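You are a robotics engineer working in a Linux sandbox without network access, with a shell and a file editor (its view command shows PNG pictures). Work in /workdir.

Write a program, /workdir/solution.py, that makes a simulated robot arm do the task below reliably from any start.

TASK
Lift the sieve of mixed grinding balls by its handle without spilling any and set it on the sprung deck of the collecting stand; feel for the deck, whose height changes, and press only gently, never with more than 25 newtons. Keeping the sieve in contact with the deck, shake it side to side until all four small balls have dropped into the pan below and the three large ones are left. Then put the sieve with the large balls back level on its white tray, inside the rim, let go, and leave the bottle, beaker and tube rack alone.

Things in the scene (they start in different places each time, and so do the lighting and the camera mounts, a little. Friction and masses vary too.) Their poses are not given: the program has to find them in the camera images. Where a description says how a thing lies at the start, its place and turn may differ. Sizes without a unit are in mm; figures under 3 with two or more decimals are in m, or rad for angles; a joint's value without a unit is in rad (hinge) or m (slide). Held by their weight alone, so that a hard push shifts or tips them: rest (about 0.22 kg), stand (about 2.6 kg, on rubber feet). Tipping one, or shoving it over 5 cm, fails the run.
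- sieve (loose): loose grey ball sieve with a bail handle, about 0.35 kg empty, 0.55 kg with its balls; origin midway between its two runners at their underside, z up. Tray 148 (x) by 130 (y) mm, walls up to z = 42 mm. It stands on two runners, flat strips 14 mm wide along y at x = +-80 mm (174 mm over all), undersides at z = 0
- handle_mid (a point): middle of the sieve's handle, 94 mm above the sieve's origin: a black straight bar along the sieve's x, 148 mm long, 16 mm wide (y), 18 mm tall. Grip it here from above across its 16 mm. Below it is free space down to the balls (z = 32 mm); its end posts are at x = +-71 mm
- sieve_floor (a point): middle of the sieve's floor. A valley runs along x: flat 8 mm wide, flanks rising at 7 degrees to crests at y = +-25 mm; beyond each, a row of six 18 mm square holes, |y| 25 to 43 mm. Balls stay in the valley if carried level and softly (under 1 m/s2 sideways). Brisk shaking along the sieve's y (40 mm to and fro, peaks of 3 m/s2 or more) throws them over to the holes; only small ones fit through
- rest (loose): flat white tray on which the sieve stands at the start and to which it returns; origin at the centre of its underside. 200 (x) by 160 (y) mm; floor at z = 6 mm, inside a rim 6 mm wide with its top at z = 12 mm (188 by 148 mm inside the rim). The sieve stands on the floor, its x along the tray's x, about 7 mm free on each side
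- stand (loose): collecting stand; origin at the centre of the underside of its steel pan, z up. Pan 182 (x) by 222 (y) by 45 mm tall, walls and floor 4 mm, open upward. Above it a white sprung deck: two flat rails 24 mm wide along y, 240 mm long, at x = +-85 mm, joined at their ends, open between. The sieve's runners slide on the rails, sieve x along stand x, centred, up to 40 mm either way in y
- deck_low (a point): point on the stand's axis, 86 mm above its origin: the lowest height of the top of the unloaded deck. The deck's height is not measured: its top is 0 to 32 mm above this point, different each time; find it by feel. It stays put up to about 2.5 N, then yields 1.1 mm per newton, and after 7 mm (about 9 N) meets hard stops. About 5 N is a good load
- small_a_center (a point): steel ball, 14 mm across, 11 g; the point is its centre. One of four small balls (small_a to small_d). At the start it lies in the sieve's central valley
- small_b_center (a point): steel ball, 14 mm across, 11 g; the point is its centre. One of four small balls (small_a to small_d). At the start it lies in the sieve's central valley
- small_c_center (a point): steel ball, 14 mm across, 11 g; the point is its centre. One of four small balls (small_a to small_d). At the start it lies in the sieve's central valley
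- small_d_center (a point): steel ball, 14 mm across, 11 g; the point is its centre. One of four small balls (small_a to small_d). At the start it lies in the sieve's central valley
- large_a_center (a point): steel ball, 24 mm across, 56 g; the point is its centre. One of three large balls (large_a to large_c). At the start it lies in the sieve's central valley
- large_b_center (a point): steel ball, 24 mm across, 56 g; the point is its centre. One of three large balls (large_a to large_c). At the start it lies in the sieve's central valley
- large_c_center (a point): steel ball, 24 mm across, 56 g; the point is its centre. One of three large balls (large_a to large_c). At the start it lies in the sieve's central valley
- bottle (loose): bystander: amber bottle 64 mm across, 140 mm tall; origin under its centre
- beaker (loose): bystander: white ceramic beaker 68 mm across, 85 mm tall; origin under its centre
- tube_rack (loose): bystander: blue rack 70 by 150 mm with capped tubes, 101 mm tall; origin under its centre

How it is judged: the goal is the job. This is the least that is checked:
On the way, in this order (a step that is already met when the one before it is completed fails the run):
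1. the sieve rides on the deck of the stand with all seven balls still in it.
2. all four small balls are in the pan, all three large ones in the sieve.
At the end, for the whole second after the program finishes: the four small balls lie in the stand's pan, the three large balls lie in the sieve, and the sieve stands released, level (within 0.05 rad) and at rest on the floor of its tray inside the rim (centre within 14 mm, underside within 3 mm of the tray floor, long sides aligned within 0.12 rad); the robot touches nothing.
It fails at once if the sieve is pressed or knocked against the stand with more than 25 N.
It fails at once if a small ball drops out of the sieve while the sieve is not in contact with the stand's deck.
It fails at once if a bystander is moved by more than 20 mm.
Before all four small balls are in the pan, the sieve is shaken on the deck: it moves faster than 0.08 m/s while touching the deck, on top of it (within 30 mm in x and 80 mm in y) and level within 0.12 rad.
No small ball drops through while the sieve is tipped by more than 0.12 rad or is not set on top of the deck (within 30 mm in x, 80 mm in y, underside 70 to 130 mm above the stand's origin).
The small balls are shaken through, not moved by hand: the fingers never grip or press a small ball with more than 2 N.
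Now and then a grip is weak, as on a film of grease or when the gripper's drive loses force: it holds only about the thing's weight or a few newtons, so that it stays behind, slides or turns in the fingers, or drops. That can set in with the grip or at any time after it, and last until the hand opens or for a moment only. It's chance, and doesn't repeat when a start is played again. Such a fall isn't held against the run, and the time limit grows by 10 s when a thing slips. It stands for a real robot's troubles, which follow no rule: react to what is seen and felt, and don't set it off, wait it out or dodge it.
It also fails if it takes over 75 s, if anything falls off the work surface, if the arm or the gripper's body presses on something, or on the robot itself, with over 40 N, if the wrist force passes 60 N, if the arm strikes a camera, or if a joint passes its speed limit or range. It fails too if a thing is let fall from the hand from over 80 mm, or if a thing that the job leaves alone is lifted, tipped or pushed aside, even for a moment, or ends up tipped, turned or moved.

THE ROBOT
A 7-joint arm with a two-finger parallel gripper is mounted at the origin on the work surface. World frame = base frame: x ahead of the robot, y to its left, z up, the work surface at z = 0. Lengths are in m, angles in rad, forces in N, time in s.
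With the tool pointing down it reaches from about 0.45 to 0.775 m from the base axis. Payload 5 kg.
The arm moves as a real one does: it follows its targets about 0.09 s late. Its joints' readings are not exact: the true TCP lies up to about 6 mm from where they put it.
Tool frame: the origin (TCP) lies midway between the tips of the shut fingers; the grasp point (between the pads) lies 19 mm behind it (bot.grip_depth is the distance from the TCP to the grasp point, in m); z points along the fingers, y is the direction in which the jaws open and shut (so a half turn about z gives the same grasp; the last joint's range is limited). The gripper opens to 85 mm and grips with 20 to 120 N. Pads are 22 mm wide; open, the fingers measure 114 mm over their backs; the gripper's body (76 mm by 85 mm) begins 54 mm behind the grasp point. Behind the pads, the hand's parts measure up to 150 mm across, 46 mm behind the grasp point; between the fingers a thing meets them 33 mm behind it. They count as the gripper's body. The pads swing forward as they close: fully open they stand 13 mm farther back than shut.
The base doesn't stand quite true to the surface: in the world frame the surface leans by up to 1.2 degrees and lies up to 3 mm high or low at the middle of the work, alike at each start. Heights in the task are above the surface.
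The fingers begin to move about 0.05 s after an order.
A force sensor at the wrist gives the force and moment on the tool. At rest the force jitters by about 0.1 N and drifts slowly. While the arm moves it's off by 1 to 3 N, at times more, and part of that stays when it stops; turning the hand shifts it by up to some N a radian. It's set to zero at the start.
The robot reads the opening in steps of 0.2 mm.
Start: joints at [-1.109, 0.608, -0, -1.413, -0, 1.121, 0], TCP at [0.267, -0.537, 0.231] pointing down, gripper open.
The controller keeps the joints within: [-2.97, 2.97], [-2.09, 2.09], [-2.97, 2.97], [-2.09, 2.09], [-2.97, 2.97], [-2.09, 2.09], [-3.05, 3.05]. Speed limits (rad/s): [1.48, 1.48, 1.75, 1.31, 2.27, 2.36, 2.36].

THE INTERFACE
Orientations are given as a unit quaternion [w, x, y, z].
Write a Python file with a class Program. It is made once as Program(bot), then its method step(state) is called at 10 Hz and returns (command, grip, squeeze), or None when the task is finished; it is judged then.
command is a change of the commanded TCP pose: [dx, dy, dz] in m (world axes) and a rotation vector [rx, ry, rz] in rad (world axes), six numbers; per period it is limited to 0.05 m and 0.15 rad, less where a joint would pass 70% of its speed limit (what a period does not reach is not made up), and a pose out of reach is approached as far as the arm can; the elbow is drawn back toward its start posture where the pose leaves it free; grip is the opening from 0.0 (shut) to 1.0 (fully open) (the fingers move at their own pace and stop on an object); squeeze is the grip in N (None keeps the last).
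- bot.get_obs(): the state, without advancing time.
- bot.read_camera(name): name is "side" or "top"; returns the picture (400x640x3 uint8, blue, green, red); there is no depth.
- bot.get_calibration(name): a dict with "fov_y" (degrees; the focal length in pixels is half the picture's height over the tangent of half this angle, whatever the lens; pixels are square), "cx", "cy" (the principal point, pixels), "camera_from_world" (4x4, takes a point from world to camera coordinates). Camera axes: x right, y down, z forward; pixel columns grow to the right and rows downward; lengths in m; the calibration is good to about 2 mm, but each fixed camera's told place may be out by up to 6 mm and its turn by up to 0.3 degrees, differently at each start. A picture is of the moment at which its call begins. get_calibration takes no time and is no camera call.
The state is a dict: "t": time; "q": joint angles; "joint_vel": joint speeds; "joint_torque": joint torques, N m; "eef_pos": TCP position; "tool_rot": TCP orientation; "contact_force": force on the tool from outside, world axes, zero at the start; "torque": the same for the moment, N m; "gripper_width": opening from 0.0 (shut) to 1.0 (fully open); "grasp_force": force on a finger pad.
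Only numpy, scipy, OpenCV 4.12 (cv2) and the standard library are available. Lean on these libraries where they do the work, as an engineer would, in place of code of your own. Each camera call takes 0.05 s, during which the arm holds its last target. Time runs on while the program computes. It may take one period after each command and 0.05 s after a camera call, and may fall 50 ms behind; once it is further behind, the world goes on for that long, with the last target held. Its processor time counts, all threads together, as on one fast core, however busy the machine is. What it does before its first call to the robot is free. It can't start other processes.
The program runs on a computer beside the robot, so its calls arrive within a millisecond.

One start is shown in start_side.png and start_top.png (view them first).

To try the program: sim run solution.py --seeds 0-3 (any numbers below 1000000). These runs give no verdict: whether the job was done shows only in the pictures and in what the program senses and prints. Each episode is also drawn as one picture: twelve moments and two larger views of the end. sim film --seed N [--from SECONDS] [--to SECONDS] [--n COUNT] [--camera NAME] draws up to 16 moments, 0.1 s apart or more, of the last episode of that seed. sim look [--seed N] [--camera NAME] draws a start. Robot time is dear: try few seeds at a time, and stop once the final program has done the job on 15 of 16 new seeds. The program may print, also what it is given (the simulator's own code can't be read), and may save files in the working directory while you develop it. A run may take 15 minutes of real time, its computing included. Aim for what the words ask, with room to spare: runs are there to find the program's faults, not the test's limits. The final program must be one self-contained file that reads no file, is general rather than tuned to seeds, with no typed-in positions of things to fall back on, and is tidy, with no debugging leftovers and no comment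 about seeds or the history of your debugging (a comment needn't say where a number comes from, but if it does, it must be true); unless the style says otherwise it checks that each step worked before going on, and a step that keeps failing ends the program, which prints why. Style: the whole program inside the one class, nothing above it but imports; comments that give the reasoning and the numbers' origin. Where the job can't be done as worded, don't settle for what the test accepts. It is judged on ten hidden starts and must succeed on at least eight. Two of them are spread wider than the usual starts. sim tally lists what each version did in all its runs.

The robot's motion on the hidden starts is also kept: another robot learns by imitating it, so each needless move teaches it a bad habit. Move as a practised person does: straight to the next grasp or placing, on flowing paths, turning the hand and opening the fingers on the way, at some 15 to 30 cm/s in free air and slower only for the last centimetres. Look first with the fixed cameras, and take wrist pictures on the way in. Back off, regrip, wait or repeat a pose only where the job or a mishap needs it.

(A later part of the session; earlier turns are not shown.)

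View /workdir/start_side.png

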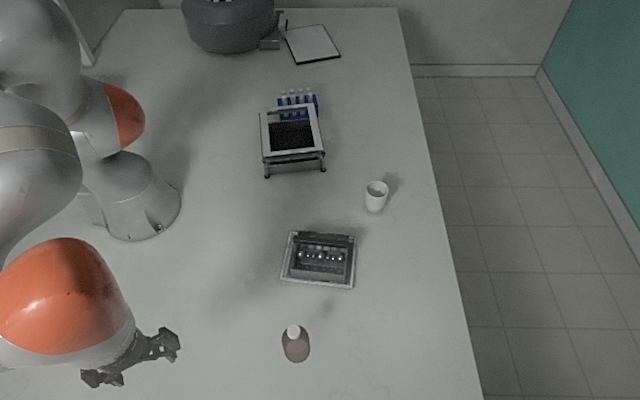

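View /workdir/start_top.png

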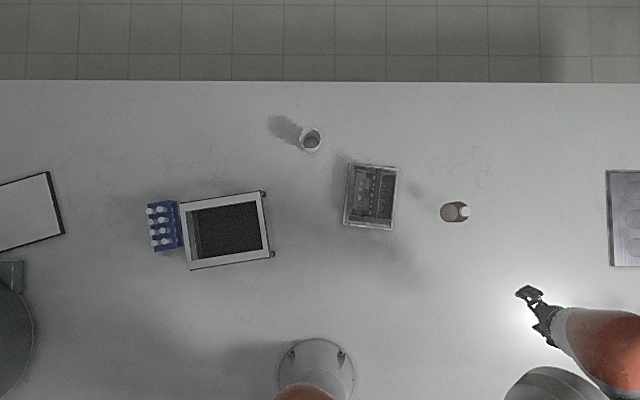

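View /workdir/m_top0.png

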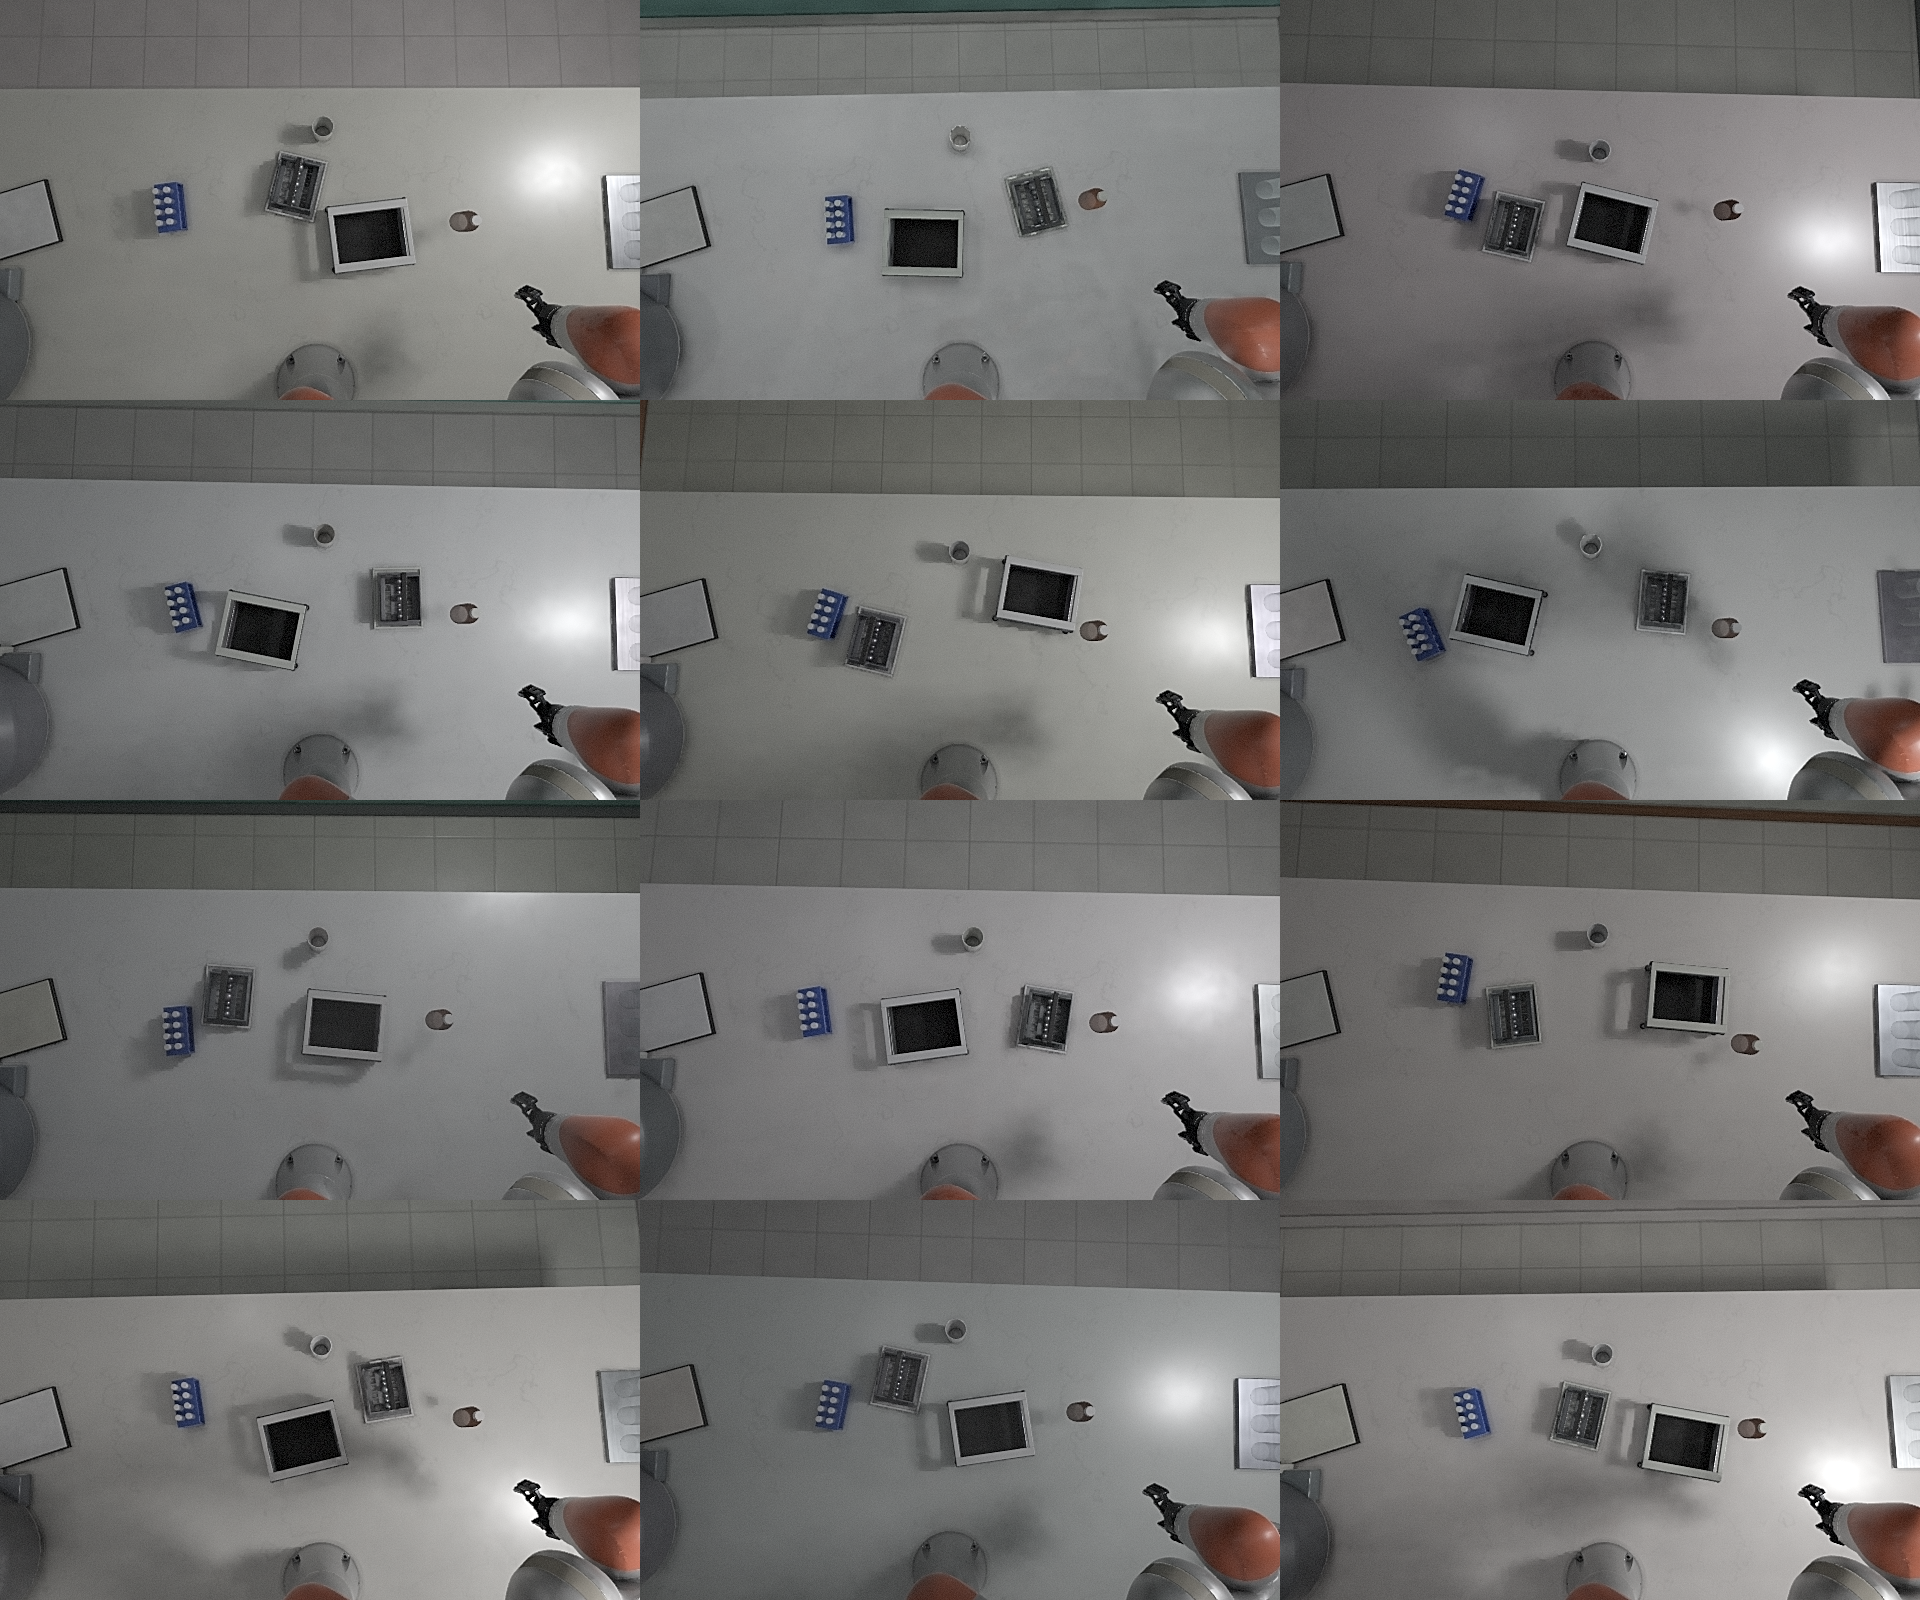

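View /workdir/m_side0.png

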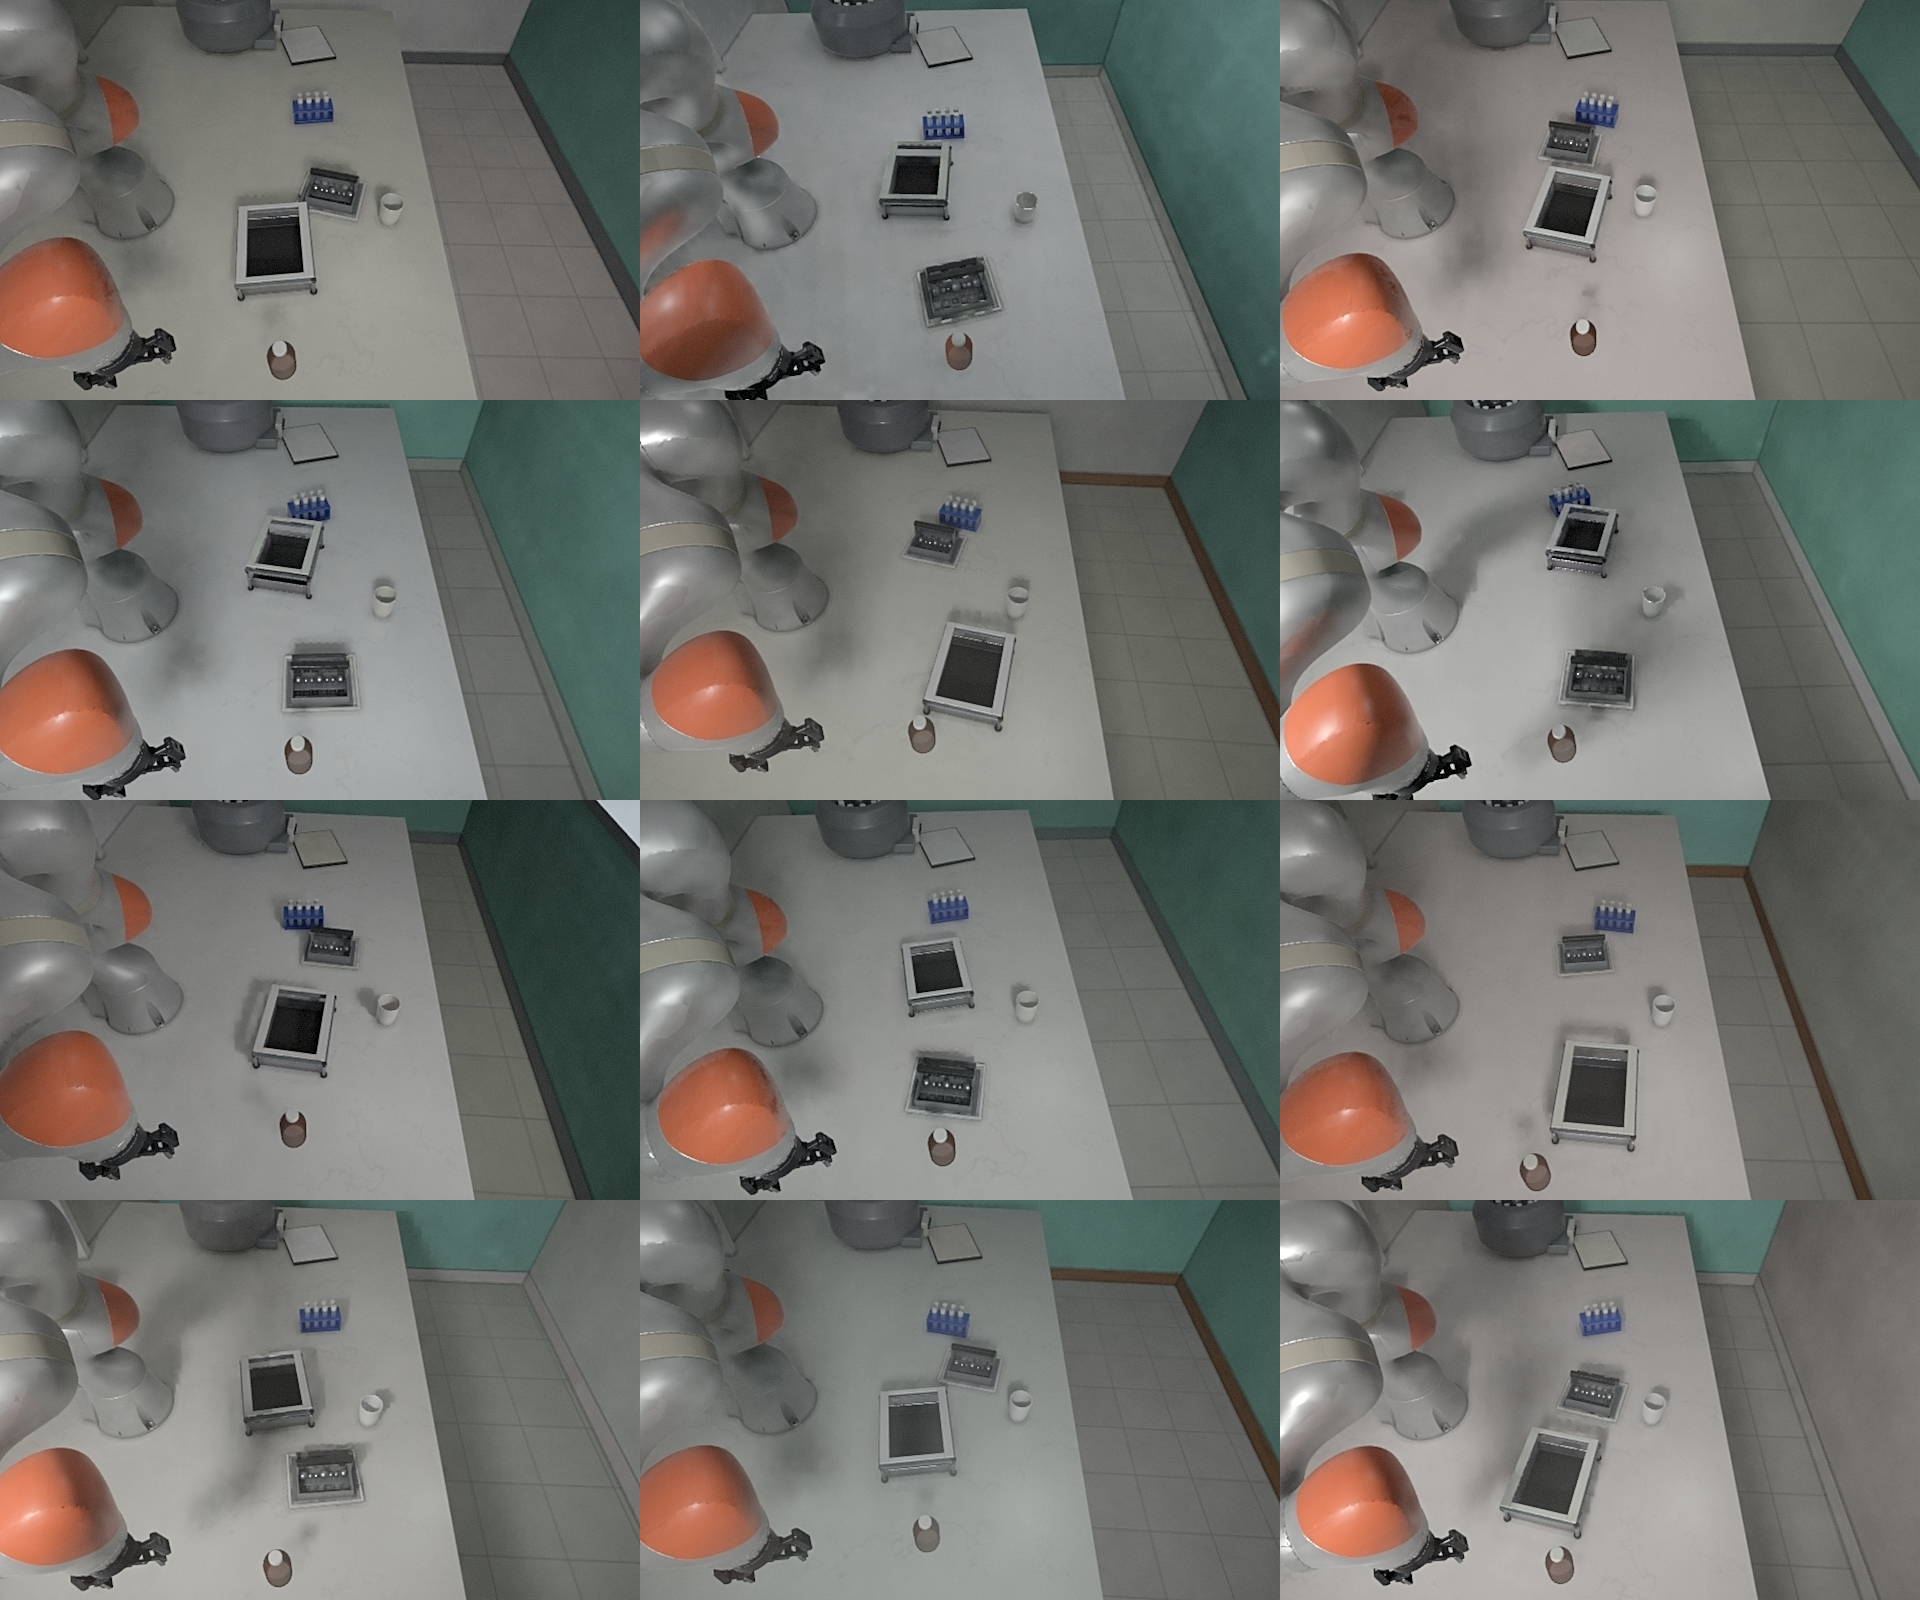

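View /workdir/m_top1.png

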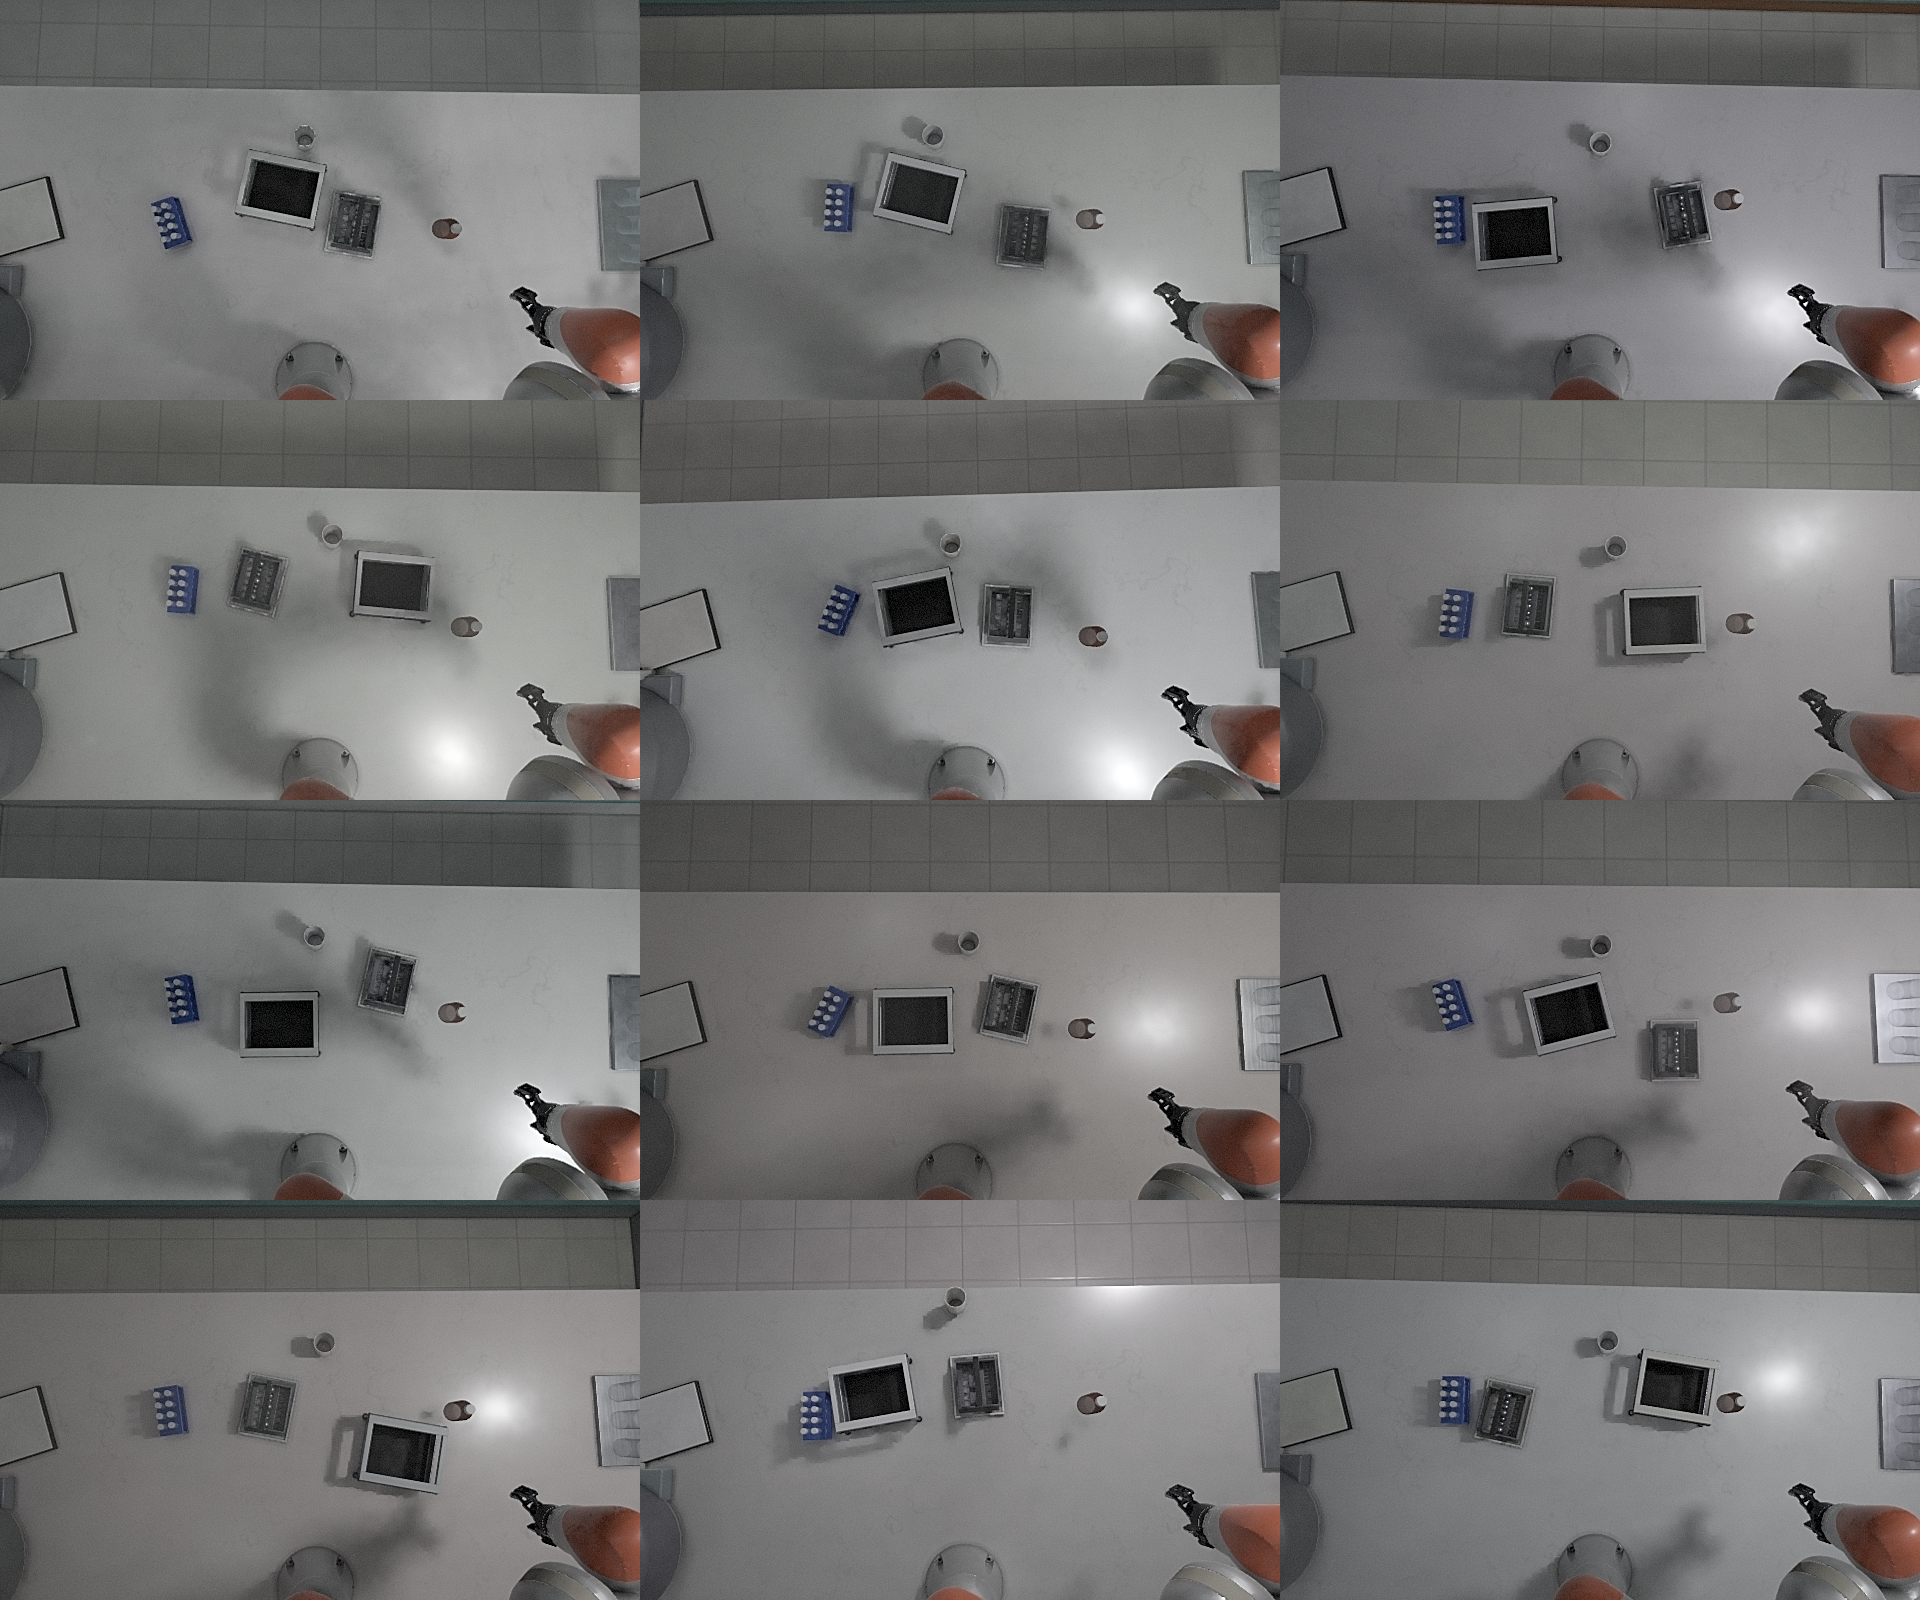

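```bash
cd /workdir; sim look --seed 7 --camera foo; cat > u.py <<'E'
import pickle,cv2,numpy as np
def load(i): return pickle.load(open(f'/workdir/data/seed{i}.p','rb'))
def avg(d,n): return np.mean(d['img'][n],0).astype(np.float32)
def crop(im,cx,cy,r=50,k=6,g=1.6):
    c=cv2.getRectSubPix(im,(2*r,2*r),(cx,cy))
    return np.clip(cv2.resize(c,None,fx=k,fy=k,interpolation=cv2.INTER_CUBIC)*g,0,255).astype(np.uint8)
E
python3 - <<'E'
from u import *
d=load(7); print(np.std(np.array(d['img']['top'],float),0).mean())
r1=[crop(avg(load(s),'top'),x,y) for s,x,y in[(7,405,218),(9,385,188),(10,262,180)]]
r2=[crop(avg(load(s),'side'),x,y) for s,x,y in[(7,305,282),(9,325,275),(10,332,165)]]
r3=[crop(avg(load(s),'side'),x,y,75,4) for s,x,y in[(4,330,275),(6,295,230),(5,302,140)]]
cv2.imwrite('z1.png',np.vstack([np.hstack(r1),np.hstack(r2),np.hstack(r3)]))
E
```

View /workdir/z1.png

```text
1.909960744185058
refused: cameras: side, top
```

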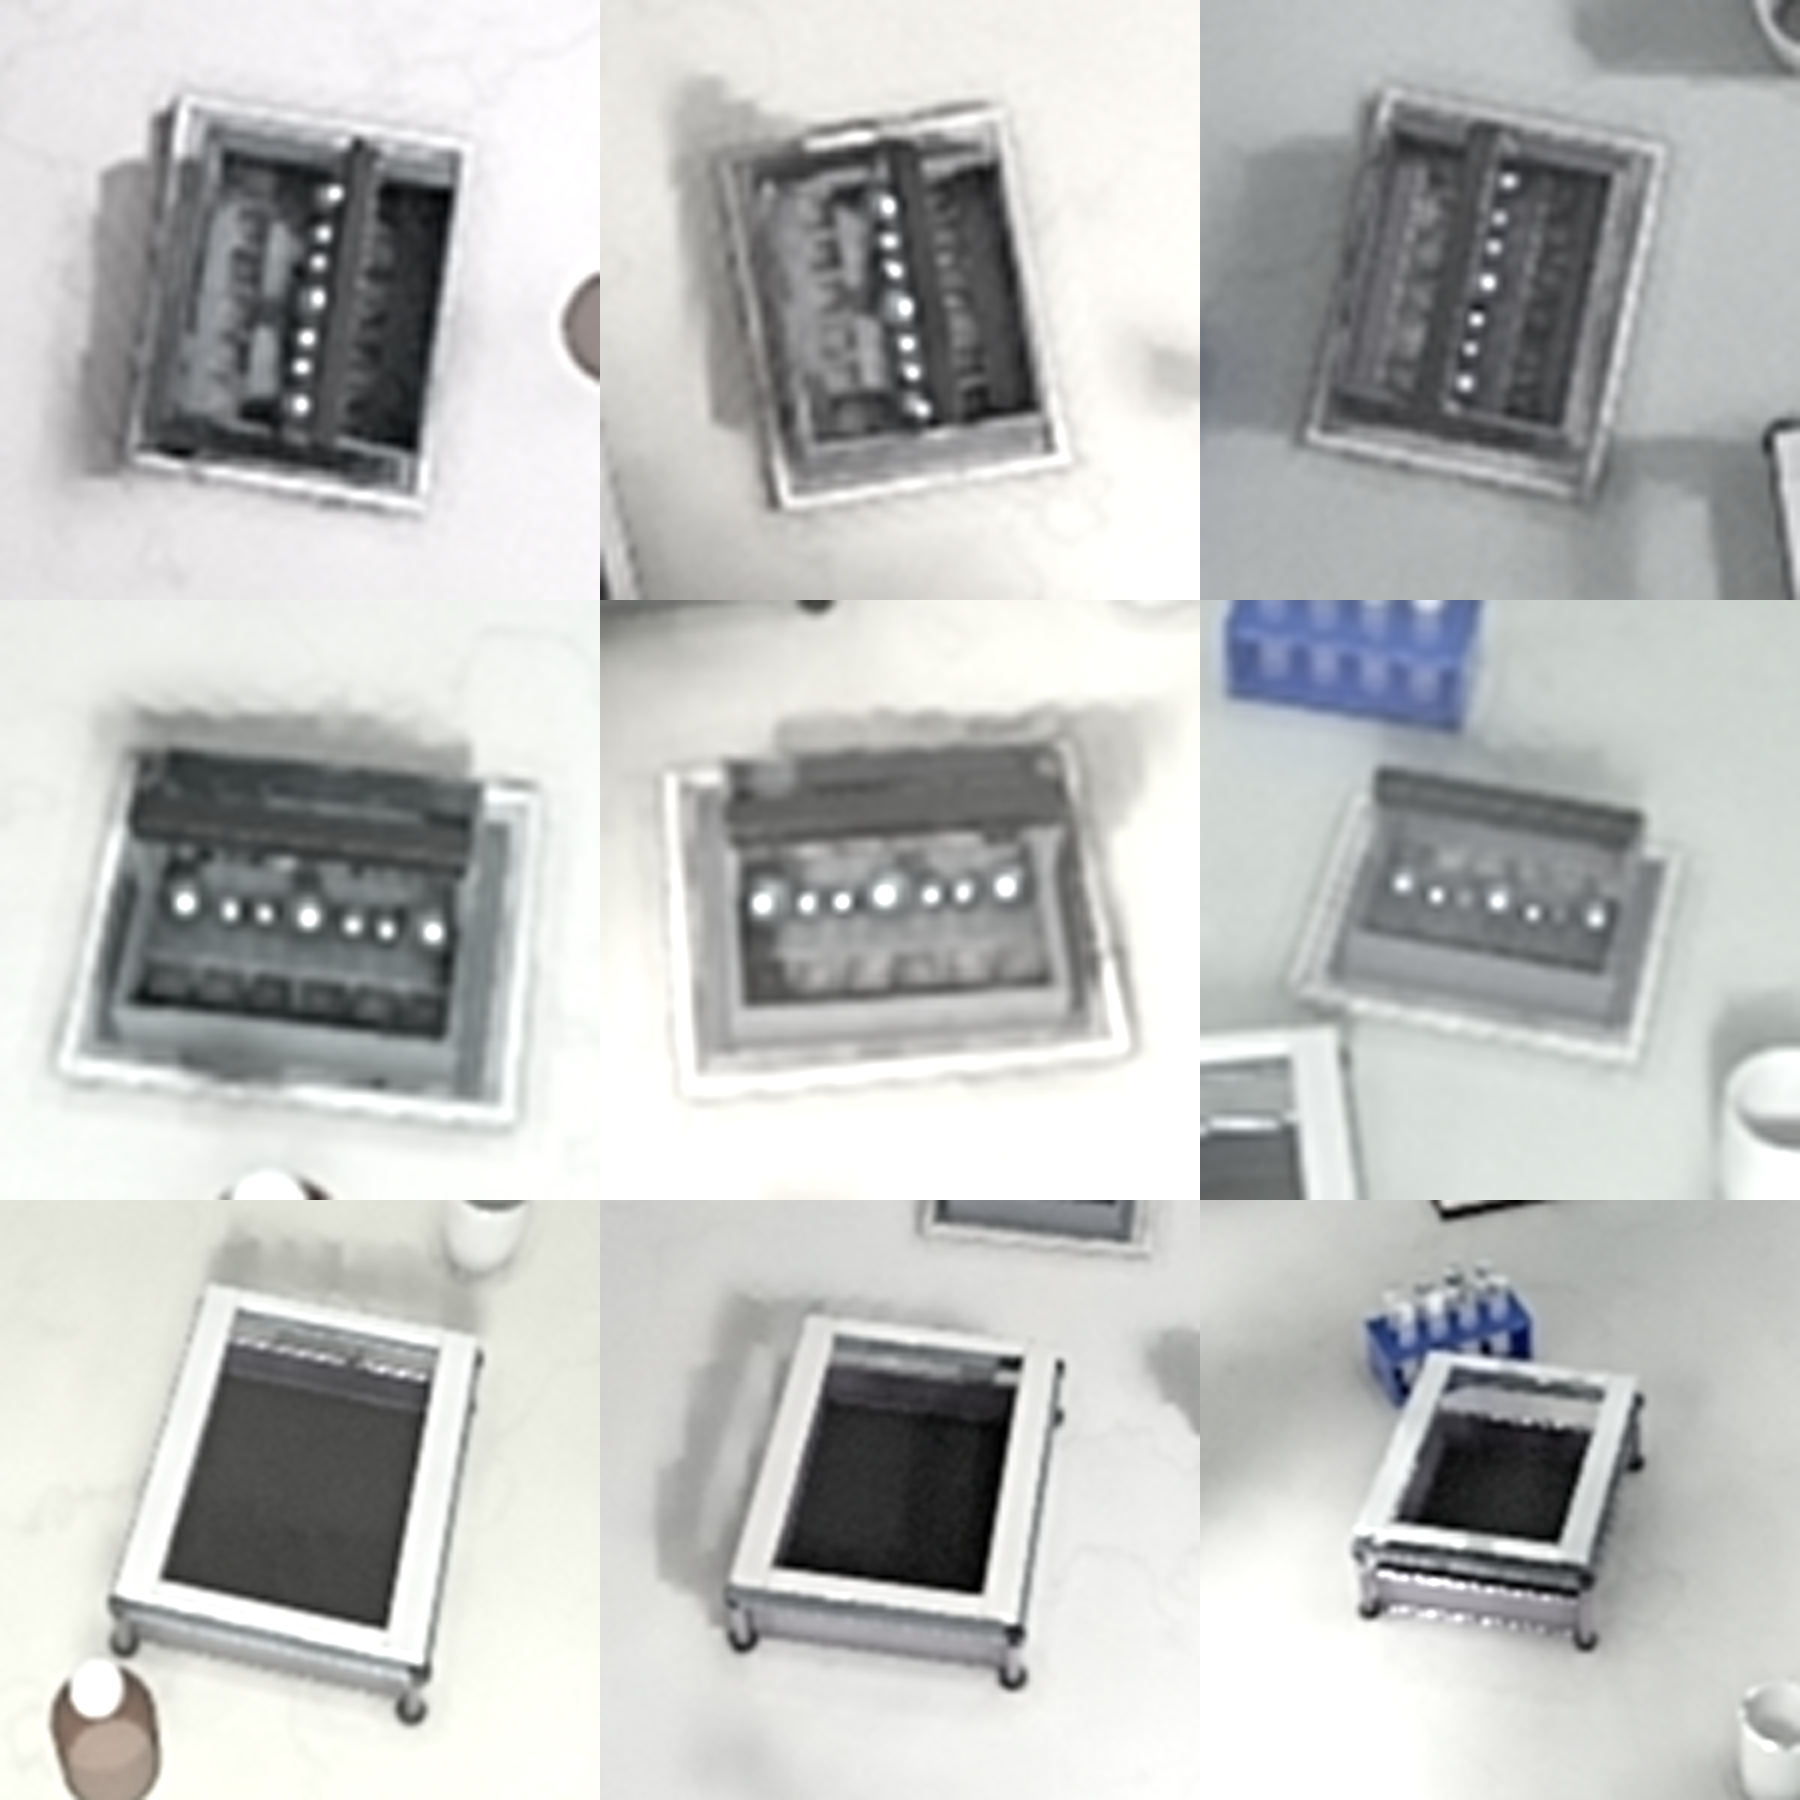

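```bash
cd /workdir; cat > v.py <<'E'
from u import *
from scipy.optimize import minimize
from scipy.ndimage import map_coordinates
import time
def cam(d,n):
    c=d['cal'][n]; f=200/np.tan(np.radians(c['fov_y'])/2)
    K=np.array([[f,0,c['cx']],[0,f,c['cy']],[0,0,1]]); return K@c['camera_from_world'][:3]
def proj(P,X):
    h=X@P[:,:3].T+P[:,3]; return h[...,:2]/h[...,2:]
def place(X,p):
    c,s=np.cos(p[3]),np.sin(p[3]); return X@np.array([[c,s,0],[-s,c,0],[0,0,1]])+p[:3]
def gray(d,n): return np.log(cv2.cvtColor(avg(d,n),cv2.COLOR_BGR2GRAY)+10)
def rect(im,P,p,z,hx,hy,res):
    xs=np.arange(-hx,hx+1e-9,res);ys=np.arange(-hy,hy+1e-9,res)
    X=np.stack(np.broadcast_arrays(xs[None,:],-ys[:,None],z),-1)
    uv=proj(P,place(X,p)).astype(np.float32)
    return cv2.remap(im,uv,None,cv2.INTER_CUBIC,borderMode=cv2.BORDER_REPLICATE)
def coarse(im,P,z,rects,half):
    res=.005;c=np.array([.575,0,0,0.])
    m=rect(cv2.GaussianBlur(im,(0,0),.8),P,c,z,.40,.55,res)
    g=np.arange(-half,half+1)*res;X,Y=np.meshgrid(g,-g);best=(-9,)
    for a in np.radians(np.arange(-90,90,6)):
        u=abs(X*np.cos(a)+Y*np.sin(a));v=abs(-X*np.sin(a)+Y*np.cos(a))
        T=np.zeros_like(u)
        for hx,hy,val in rects:
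            k=np.clip(.5+np.minimum(hx-u,hy-v)/res,0,1);T+=k*(val-T)
        r=cv2.matchTemplate(m,T.astype(np.float32),cv2.TM_CCOEFF_NORMED)
        _,s,_,l=cv2.minMaxLoc(r)
        if s>best[0]:best=(s,np.array([c[0]-.4+(l[0]+half)*res,.55-(l[1]+half)*res,0,a]))
    return best
def ring(hx,hy,z,sg,n=16):
    t=np.linspace(-.9,.9,n);o=[]
    for s in(-1,1):
        o+=[[s*hx,hy*k,z,s*sg,0,0] for k in t]+[[hx*k,s*hy,z,0,s*sg,0] for k in t]
    return np.array(o)
def score(im,P,E,p,w):
    a=proj(P,place(E[:,:3]+E[:,3:]*w,p));b=proj(P,place(E[:,:3]-E[:,3:]*w,p))
    g=map_coordinates(im,a.T[::-1],order=1,mode='nearest')-map_coordinates(im,b.T[::-1],order=1,mode='nearest')
    return np.tanh(g/.5).mean()
def fit(im,P,E,p,free,ws=(.006,.002)):
    p=p.copy();sc=np.array([.001,.001,.001,.01])[free]
    for w in ws:
        b=cv2.GaussianBlur(im,(0,0),w/.004)
        def f(x):
            q=p.copy();q[free]+=x*sc;return -score(b,P,E,q,w)
        n=len(free)
        r=minimize(f,np.zeros(n),method='Nelder-Mead',options=dict(initial_simplex=np.vstack([np.zeros(n),np.eye(n)*w*700]),xatol=.1,fatol=1e-3))
        p[free]+=r.x*sc
    return p,-r.fun
TR=np.vstack([ring(.094,.074,.012,1),ring(.1,.08,.012,-1)])
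DK=np.vstack([ring(.073,.106,0,1),ring(.097,.12,0,-1)])
if __name__=='__main__':
  out={};rows=[]
  for s in range(24):
    d=load(s);im=gray(d,'top');P=cam(d,'top');im2=gray(d,'side');P2=cam(d,'side');t=time.time()
    s1,a=coarse(im,P,.102,[(.097,.12,.4),(.073,.106,-1)],30)
    m=im.copy();poly=proj(P,place(np.array([[1,1,0],[1,-1,0],[-1,-1,0],[-1,1,0]])*[.097,.12,0]+[0,0,.1],a))
    cv2.fillConvexPoly(m,poly.round().astype(np.int32),float(np.median(im[120:300,150:480])))
    s2,b=coarse(m,P,.02,[(.1,.08,0),(.092,.072,-.6),(.074,.065,-1)],25)
    t=time.time()-t
    a[2]=.102
    a,sa=fit(im,P,DK,a,[0,1,2,3]);b,sb=fit(im,P,TR,b,[0,1,3])
    a2,sa2=fit(im2,P2,DK,a,[0,1,3],(.012,.006,.002));b2,sb2=fit(im2,P2,TR,b,[0,1,3])
    np.set_printoptions(precision=1,suppress=True,linewidth=200)
    print(s,'%.2f %.2f %.2f %.2f %.2f %.2f t%.2f'%(s1,s2,sa,sa2,sb,sb2,t),a*1e3,(a2-a)*1e3,b*1e3,(b2-b)*1e3)
    out[s]=(a,a2,b,b2)
  pickle.dump(out,open('poses.p','wb'))
  L=[load(s) for s in range(24)]
  def mean(n,k,z): return np.mean([rect(gray(L[s],n),cam(L[s],n),out[s][k],z,.14,.14,.0005) for s in range(24)],0)
  ims=[[mean('top',0,0),mean('side',1,0),mean('top',2,.012)],[mean('top',2,.048),mean('top',2,.109),mean('side',3,.1)]]
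  o=np.exp(np.vstack([np.hstack(r) for r in ims]));cv2.imwrite('z1.png',np.clip((o-10)*1.6,0,255))
E
python3 v.py
```

View /workdir/z1.png

```text
0 0.91 0.78 0.78 0.67 0.37 0.20 t0.08 [ 464.5 -165.5   97.4  112.9] [-6.  -3.1  0.   0.2] [ 626.6   75.1    0.  -238.6] [-1.  26.8  0.  -4. ]
1 0.90 0.89 0.65 0.50 0.35 0.32 t0.06 [438.2 116.4  83.3 -44.7] [ 4.   2.1  0.  -6.3] [ 562.8 -248.6    0.   226.8] [ 2.1 -1.9  0.  -8.5]
2 0.92 0.79 0.74 0.58 0.45 0.19 t0.06 [ 503.1  -52.1  108.  -222.5] [1.  0.2 0.  1.4] [ 490.3  264.6    0.  -208. ] [-2.7 -0.7  0.  13.1]
3 0.90 0.82 0.79 0.50 0.31 0.22 t0.06 [ 455.8  189.3  108.3 -169.6] [ 2.1  3.5  0.  -3.2] [ 569.4 -242.8    0.    42.3] [ 0.8  3.   0.  -6.5]
4 0.87 0.80 0.70 0.64 0.35 0.13 t0.09 [ 596.8 -241.5   91.  -165.9] [2.9 0.  0.  4. ] [ 443.   278.4    0.  -219.4] [-3.  -0.8  0.   0.3]
5 0.91 0.89 0.85 0.55 0.44 0.31 t0.09 [ 520.1  304.7   95.8 -233. ] [-2.7  7.9  0.  15.1] [ 555.4 -217.9    0.  -110.4] [ 0.3 -0.1  0.   5.2]
6 0.91 0.73 0.71 0.65 0.40 0.16 t0.10 [498.8 -92.4  83.4 -81. ] [ 4.4  9.6  0.  -9.6] [588.5 280.9   0.  -61.8] [  7.2   5.5   0.  -12.4]
7 0.90 0.80 0.79 0.56 0.43 0.23 t0.06 [483.  118.8  82.1 164.3] [-3.2  8.6  0.  -2.8] [ 521.2 -265.9    0.  -134.3] [-3.   3.6  0.   1.6]
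8 0.84 0.84 0.74 0.62 0.42 0.13 t0.06 [ 580.  -287.5  112.9  -65.4] [-0.8 -4.8  0.  -0.4] [517.4 255.5   0.  138.8] [-2.2 -9.   0.  -4. ]
9 0.94 0.81 0.76 0.57 0.42 0.12 t0.06 [454.2  53.1  88.1 207.3] [-12.8   4.8   0.    6.9] [ 612.9 -220.2    0.   138.7] [14.4  3.4  0.   8. ]
10 0.90 0.83 0.73 0.53 0.27 0.14 t0.06 [ 462.5 -114.9  103.3  168.1] [-3.1 10.5  0.   2.8] [ 617.8  199.     0.  -171.2] [ -8.1 -12.3   0.   -9.3]
11 0.86 0.83 0.75 0.59 0.44 0.21 t0.06 [ 434.4 -254.1   99.4 -179.1] [ 7.   1.5  0.  -3.3] [ 520.8   71.7    0.  -234.4] [5.5 2.1 0.  2. ]
12 0.92 0.89 0.70 0.54 0.34 0.22 t0.06 [ 602.3  110.7   95.5 -194.9] [-7.2  7.   0.  10. ] [ 495.8 -119.9    0.  -161.1] [-6.8 -1.8  0.  14.9]
13 0.92 0.90 0.77 0.61 0.35 0.28 t0.06 [ 590.1  123.5  107.  -247.3] [-8.2  1.3  0.  -6.4] [ 450.3 -206.9    0.  -119.7] [-10.    0.3   0.   -2.8]
14 0.93 0.78 0.85 0.60 0.48 0.33 t0.06 [440.7 245.6 104.9 110.6] [ 1.1 -8.8  0.   0.7] [ 509.2 -282.2    0.   182.9] [ 1.2 -7.2  0.  -6. ]
15 0.89 0.88 0.67 0.70 0.19 0.13 t0.06 [ 607.  -219.3   85.8  -75.3] [-2.1 -0.4  0.  -3.6] [ 624.4  237.6    0.  -229.5] [  4.7  23.5   0.  -14.8]
16 0.92 0.86 0.73 0.55 0.43 0.27 t0.06 [559.2 137.4 107.2 173.9] [2.  6.5 0.  8.6] [ 527.9 -150.3    0.   -76.5] [ 4.2 -0.6  0.   2.2]
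17 0.87 0.84 0.73 0.68 0.45 0.14 t0.08 [ 495.7 -179.9   91.9   56.7] [ 3.6 -6.   0.  -1.8] [538.  246.8   0.  -68.3] [-8.1 -7.7  0.  -5.5]
18 0.90 0.83 0.80 0.58 0.41 0.32 t0.08 [471.4 134.7  81.9  32.7] [-3.2 14.2  0.   6.9] [ 618.5 -211.4    0.  -210.7] [-1.5  3.8  0.   2.8]
19 0.94 0.83 0.77 0.61 0.44 0.26 t0.08 [514.6 132.2  92.9  22.9] [-2.6  2.3  0.   1.3] [ 556.3 -175.6    0.  -214.3] [ 0.1  7.7  0.  -8.3]
20 0.92 0.79 0.78 0.54 0.15 0.16 t0.06 [513.4  71.  106.6 243. ] [ 2.1 -2.2  0.   2.8] [  415.8  -254.8     0.  -1554.3] [ 2.2  2.7  0.  -0.2]
21 0.84 0.85 0.74 0.62 0.34 0.11 t0.09 [ 416.4 -262.7  114.7 -193.7] [-6.7 -7.9  0.  -4.6] [ 568.3  148.4    0.  -210.4] [-3.1 28.3  0.  27.7]
22 0.85 0.82 0.78 0.52 0.49 0.20 t0.09 [588.  270.4 104.3 163.2] [-2.8  5.8  0.   2.2] [619.4 -48.9   0.   73.5] [-2.1  3.6  0.  -5. ]
23 0.82 0.76 0.72 0.70 0.42 0.14 t0.09 [ 595.7 -242.9  113.7 -144.3] [-4.7 -0.7  0.   5.2] [ 510.4  302.4    0.  -202.6] [-11.8  -1.4   0.   12. ]
[ WARN:0@12.242] global loadsave.cpp:1063 imwrite_ Unsupported depth image for selected encoder is fallbacked to CV_8U.
```

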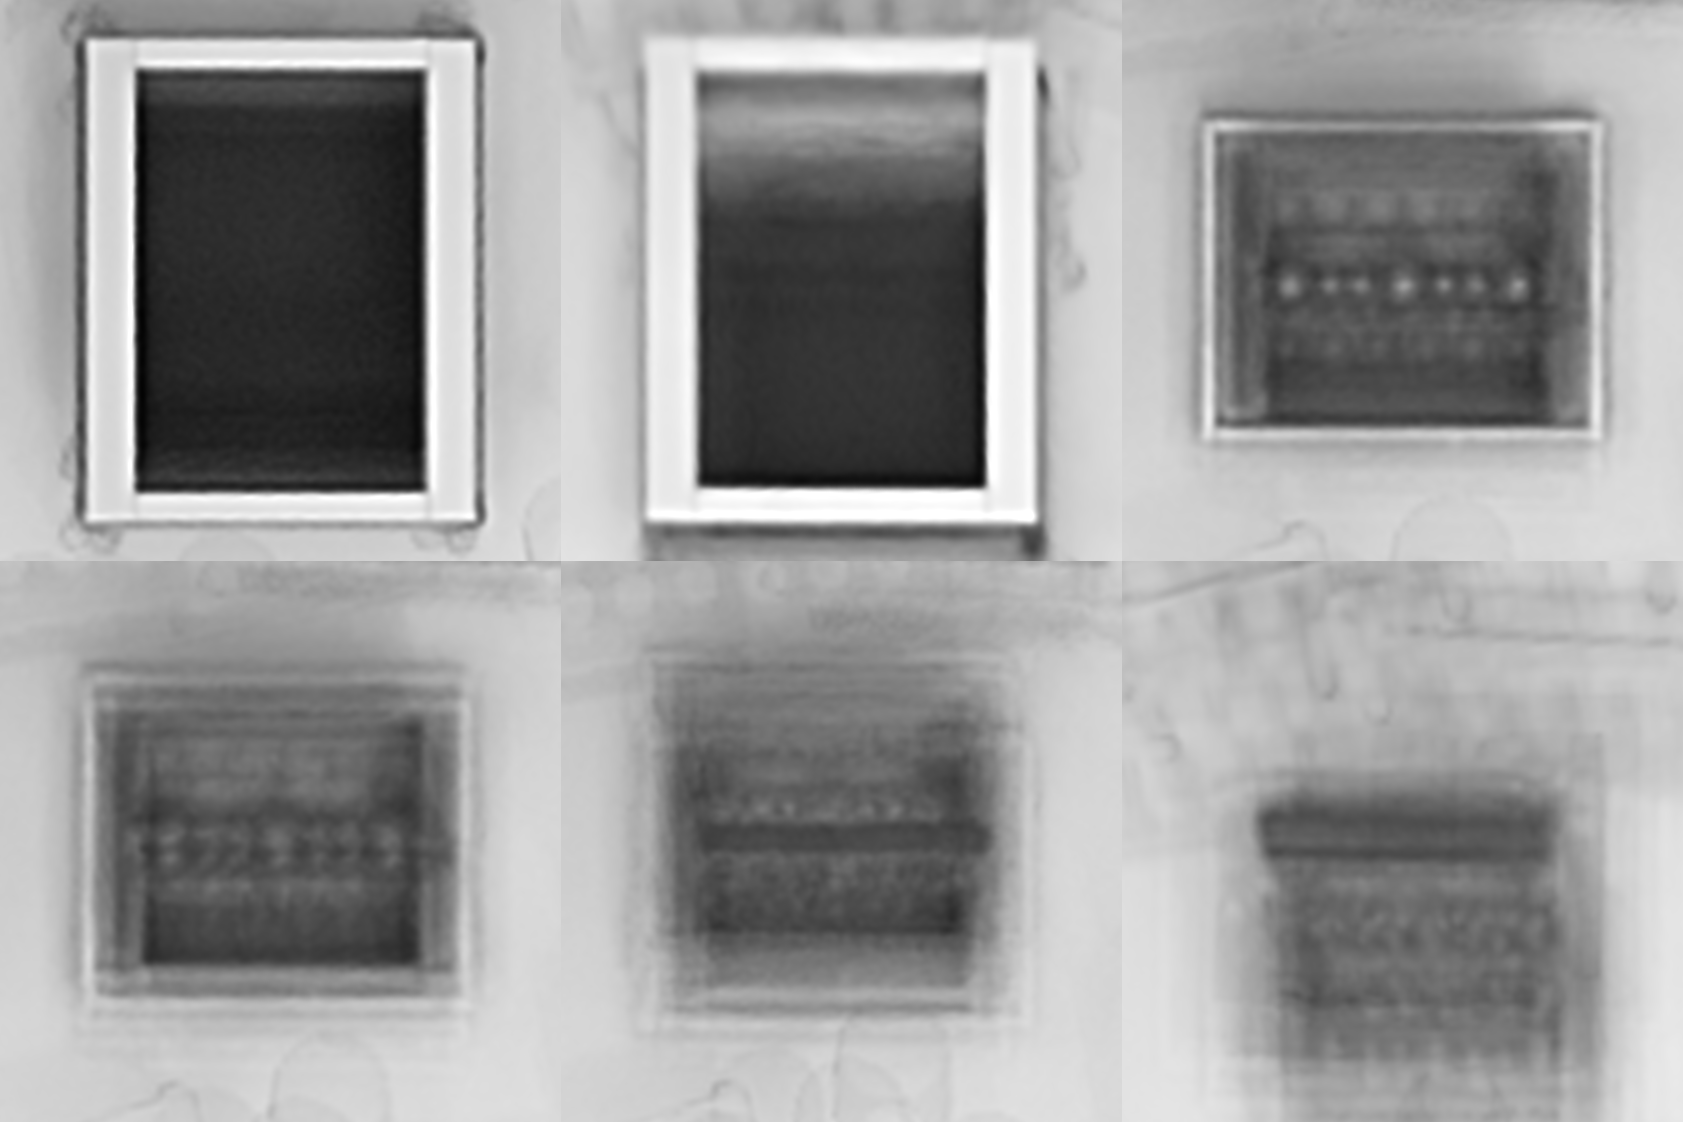

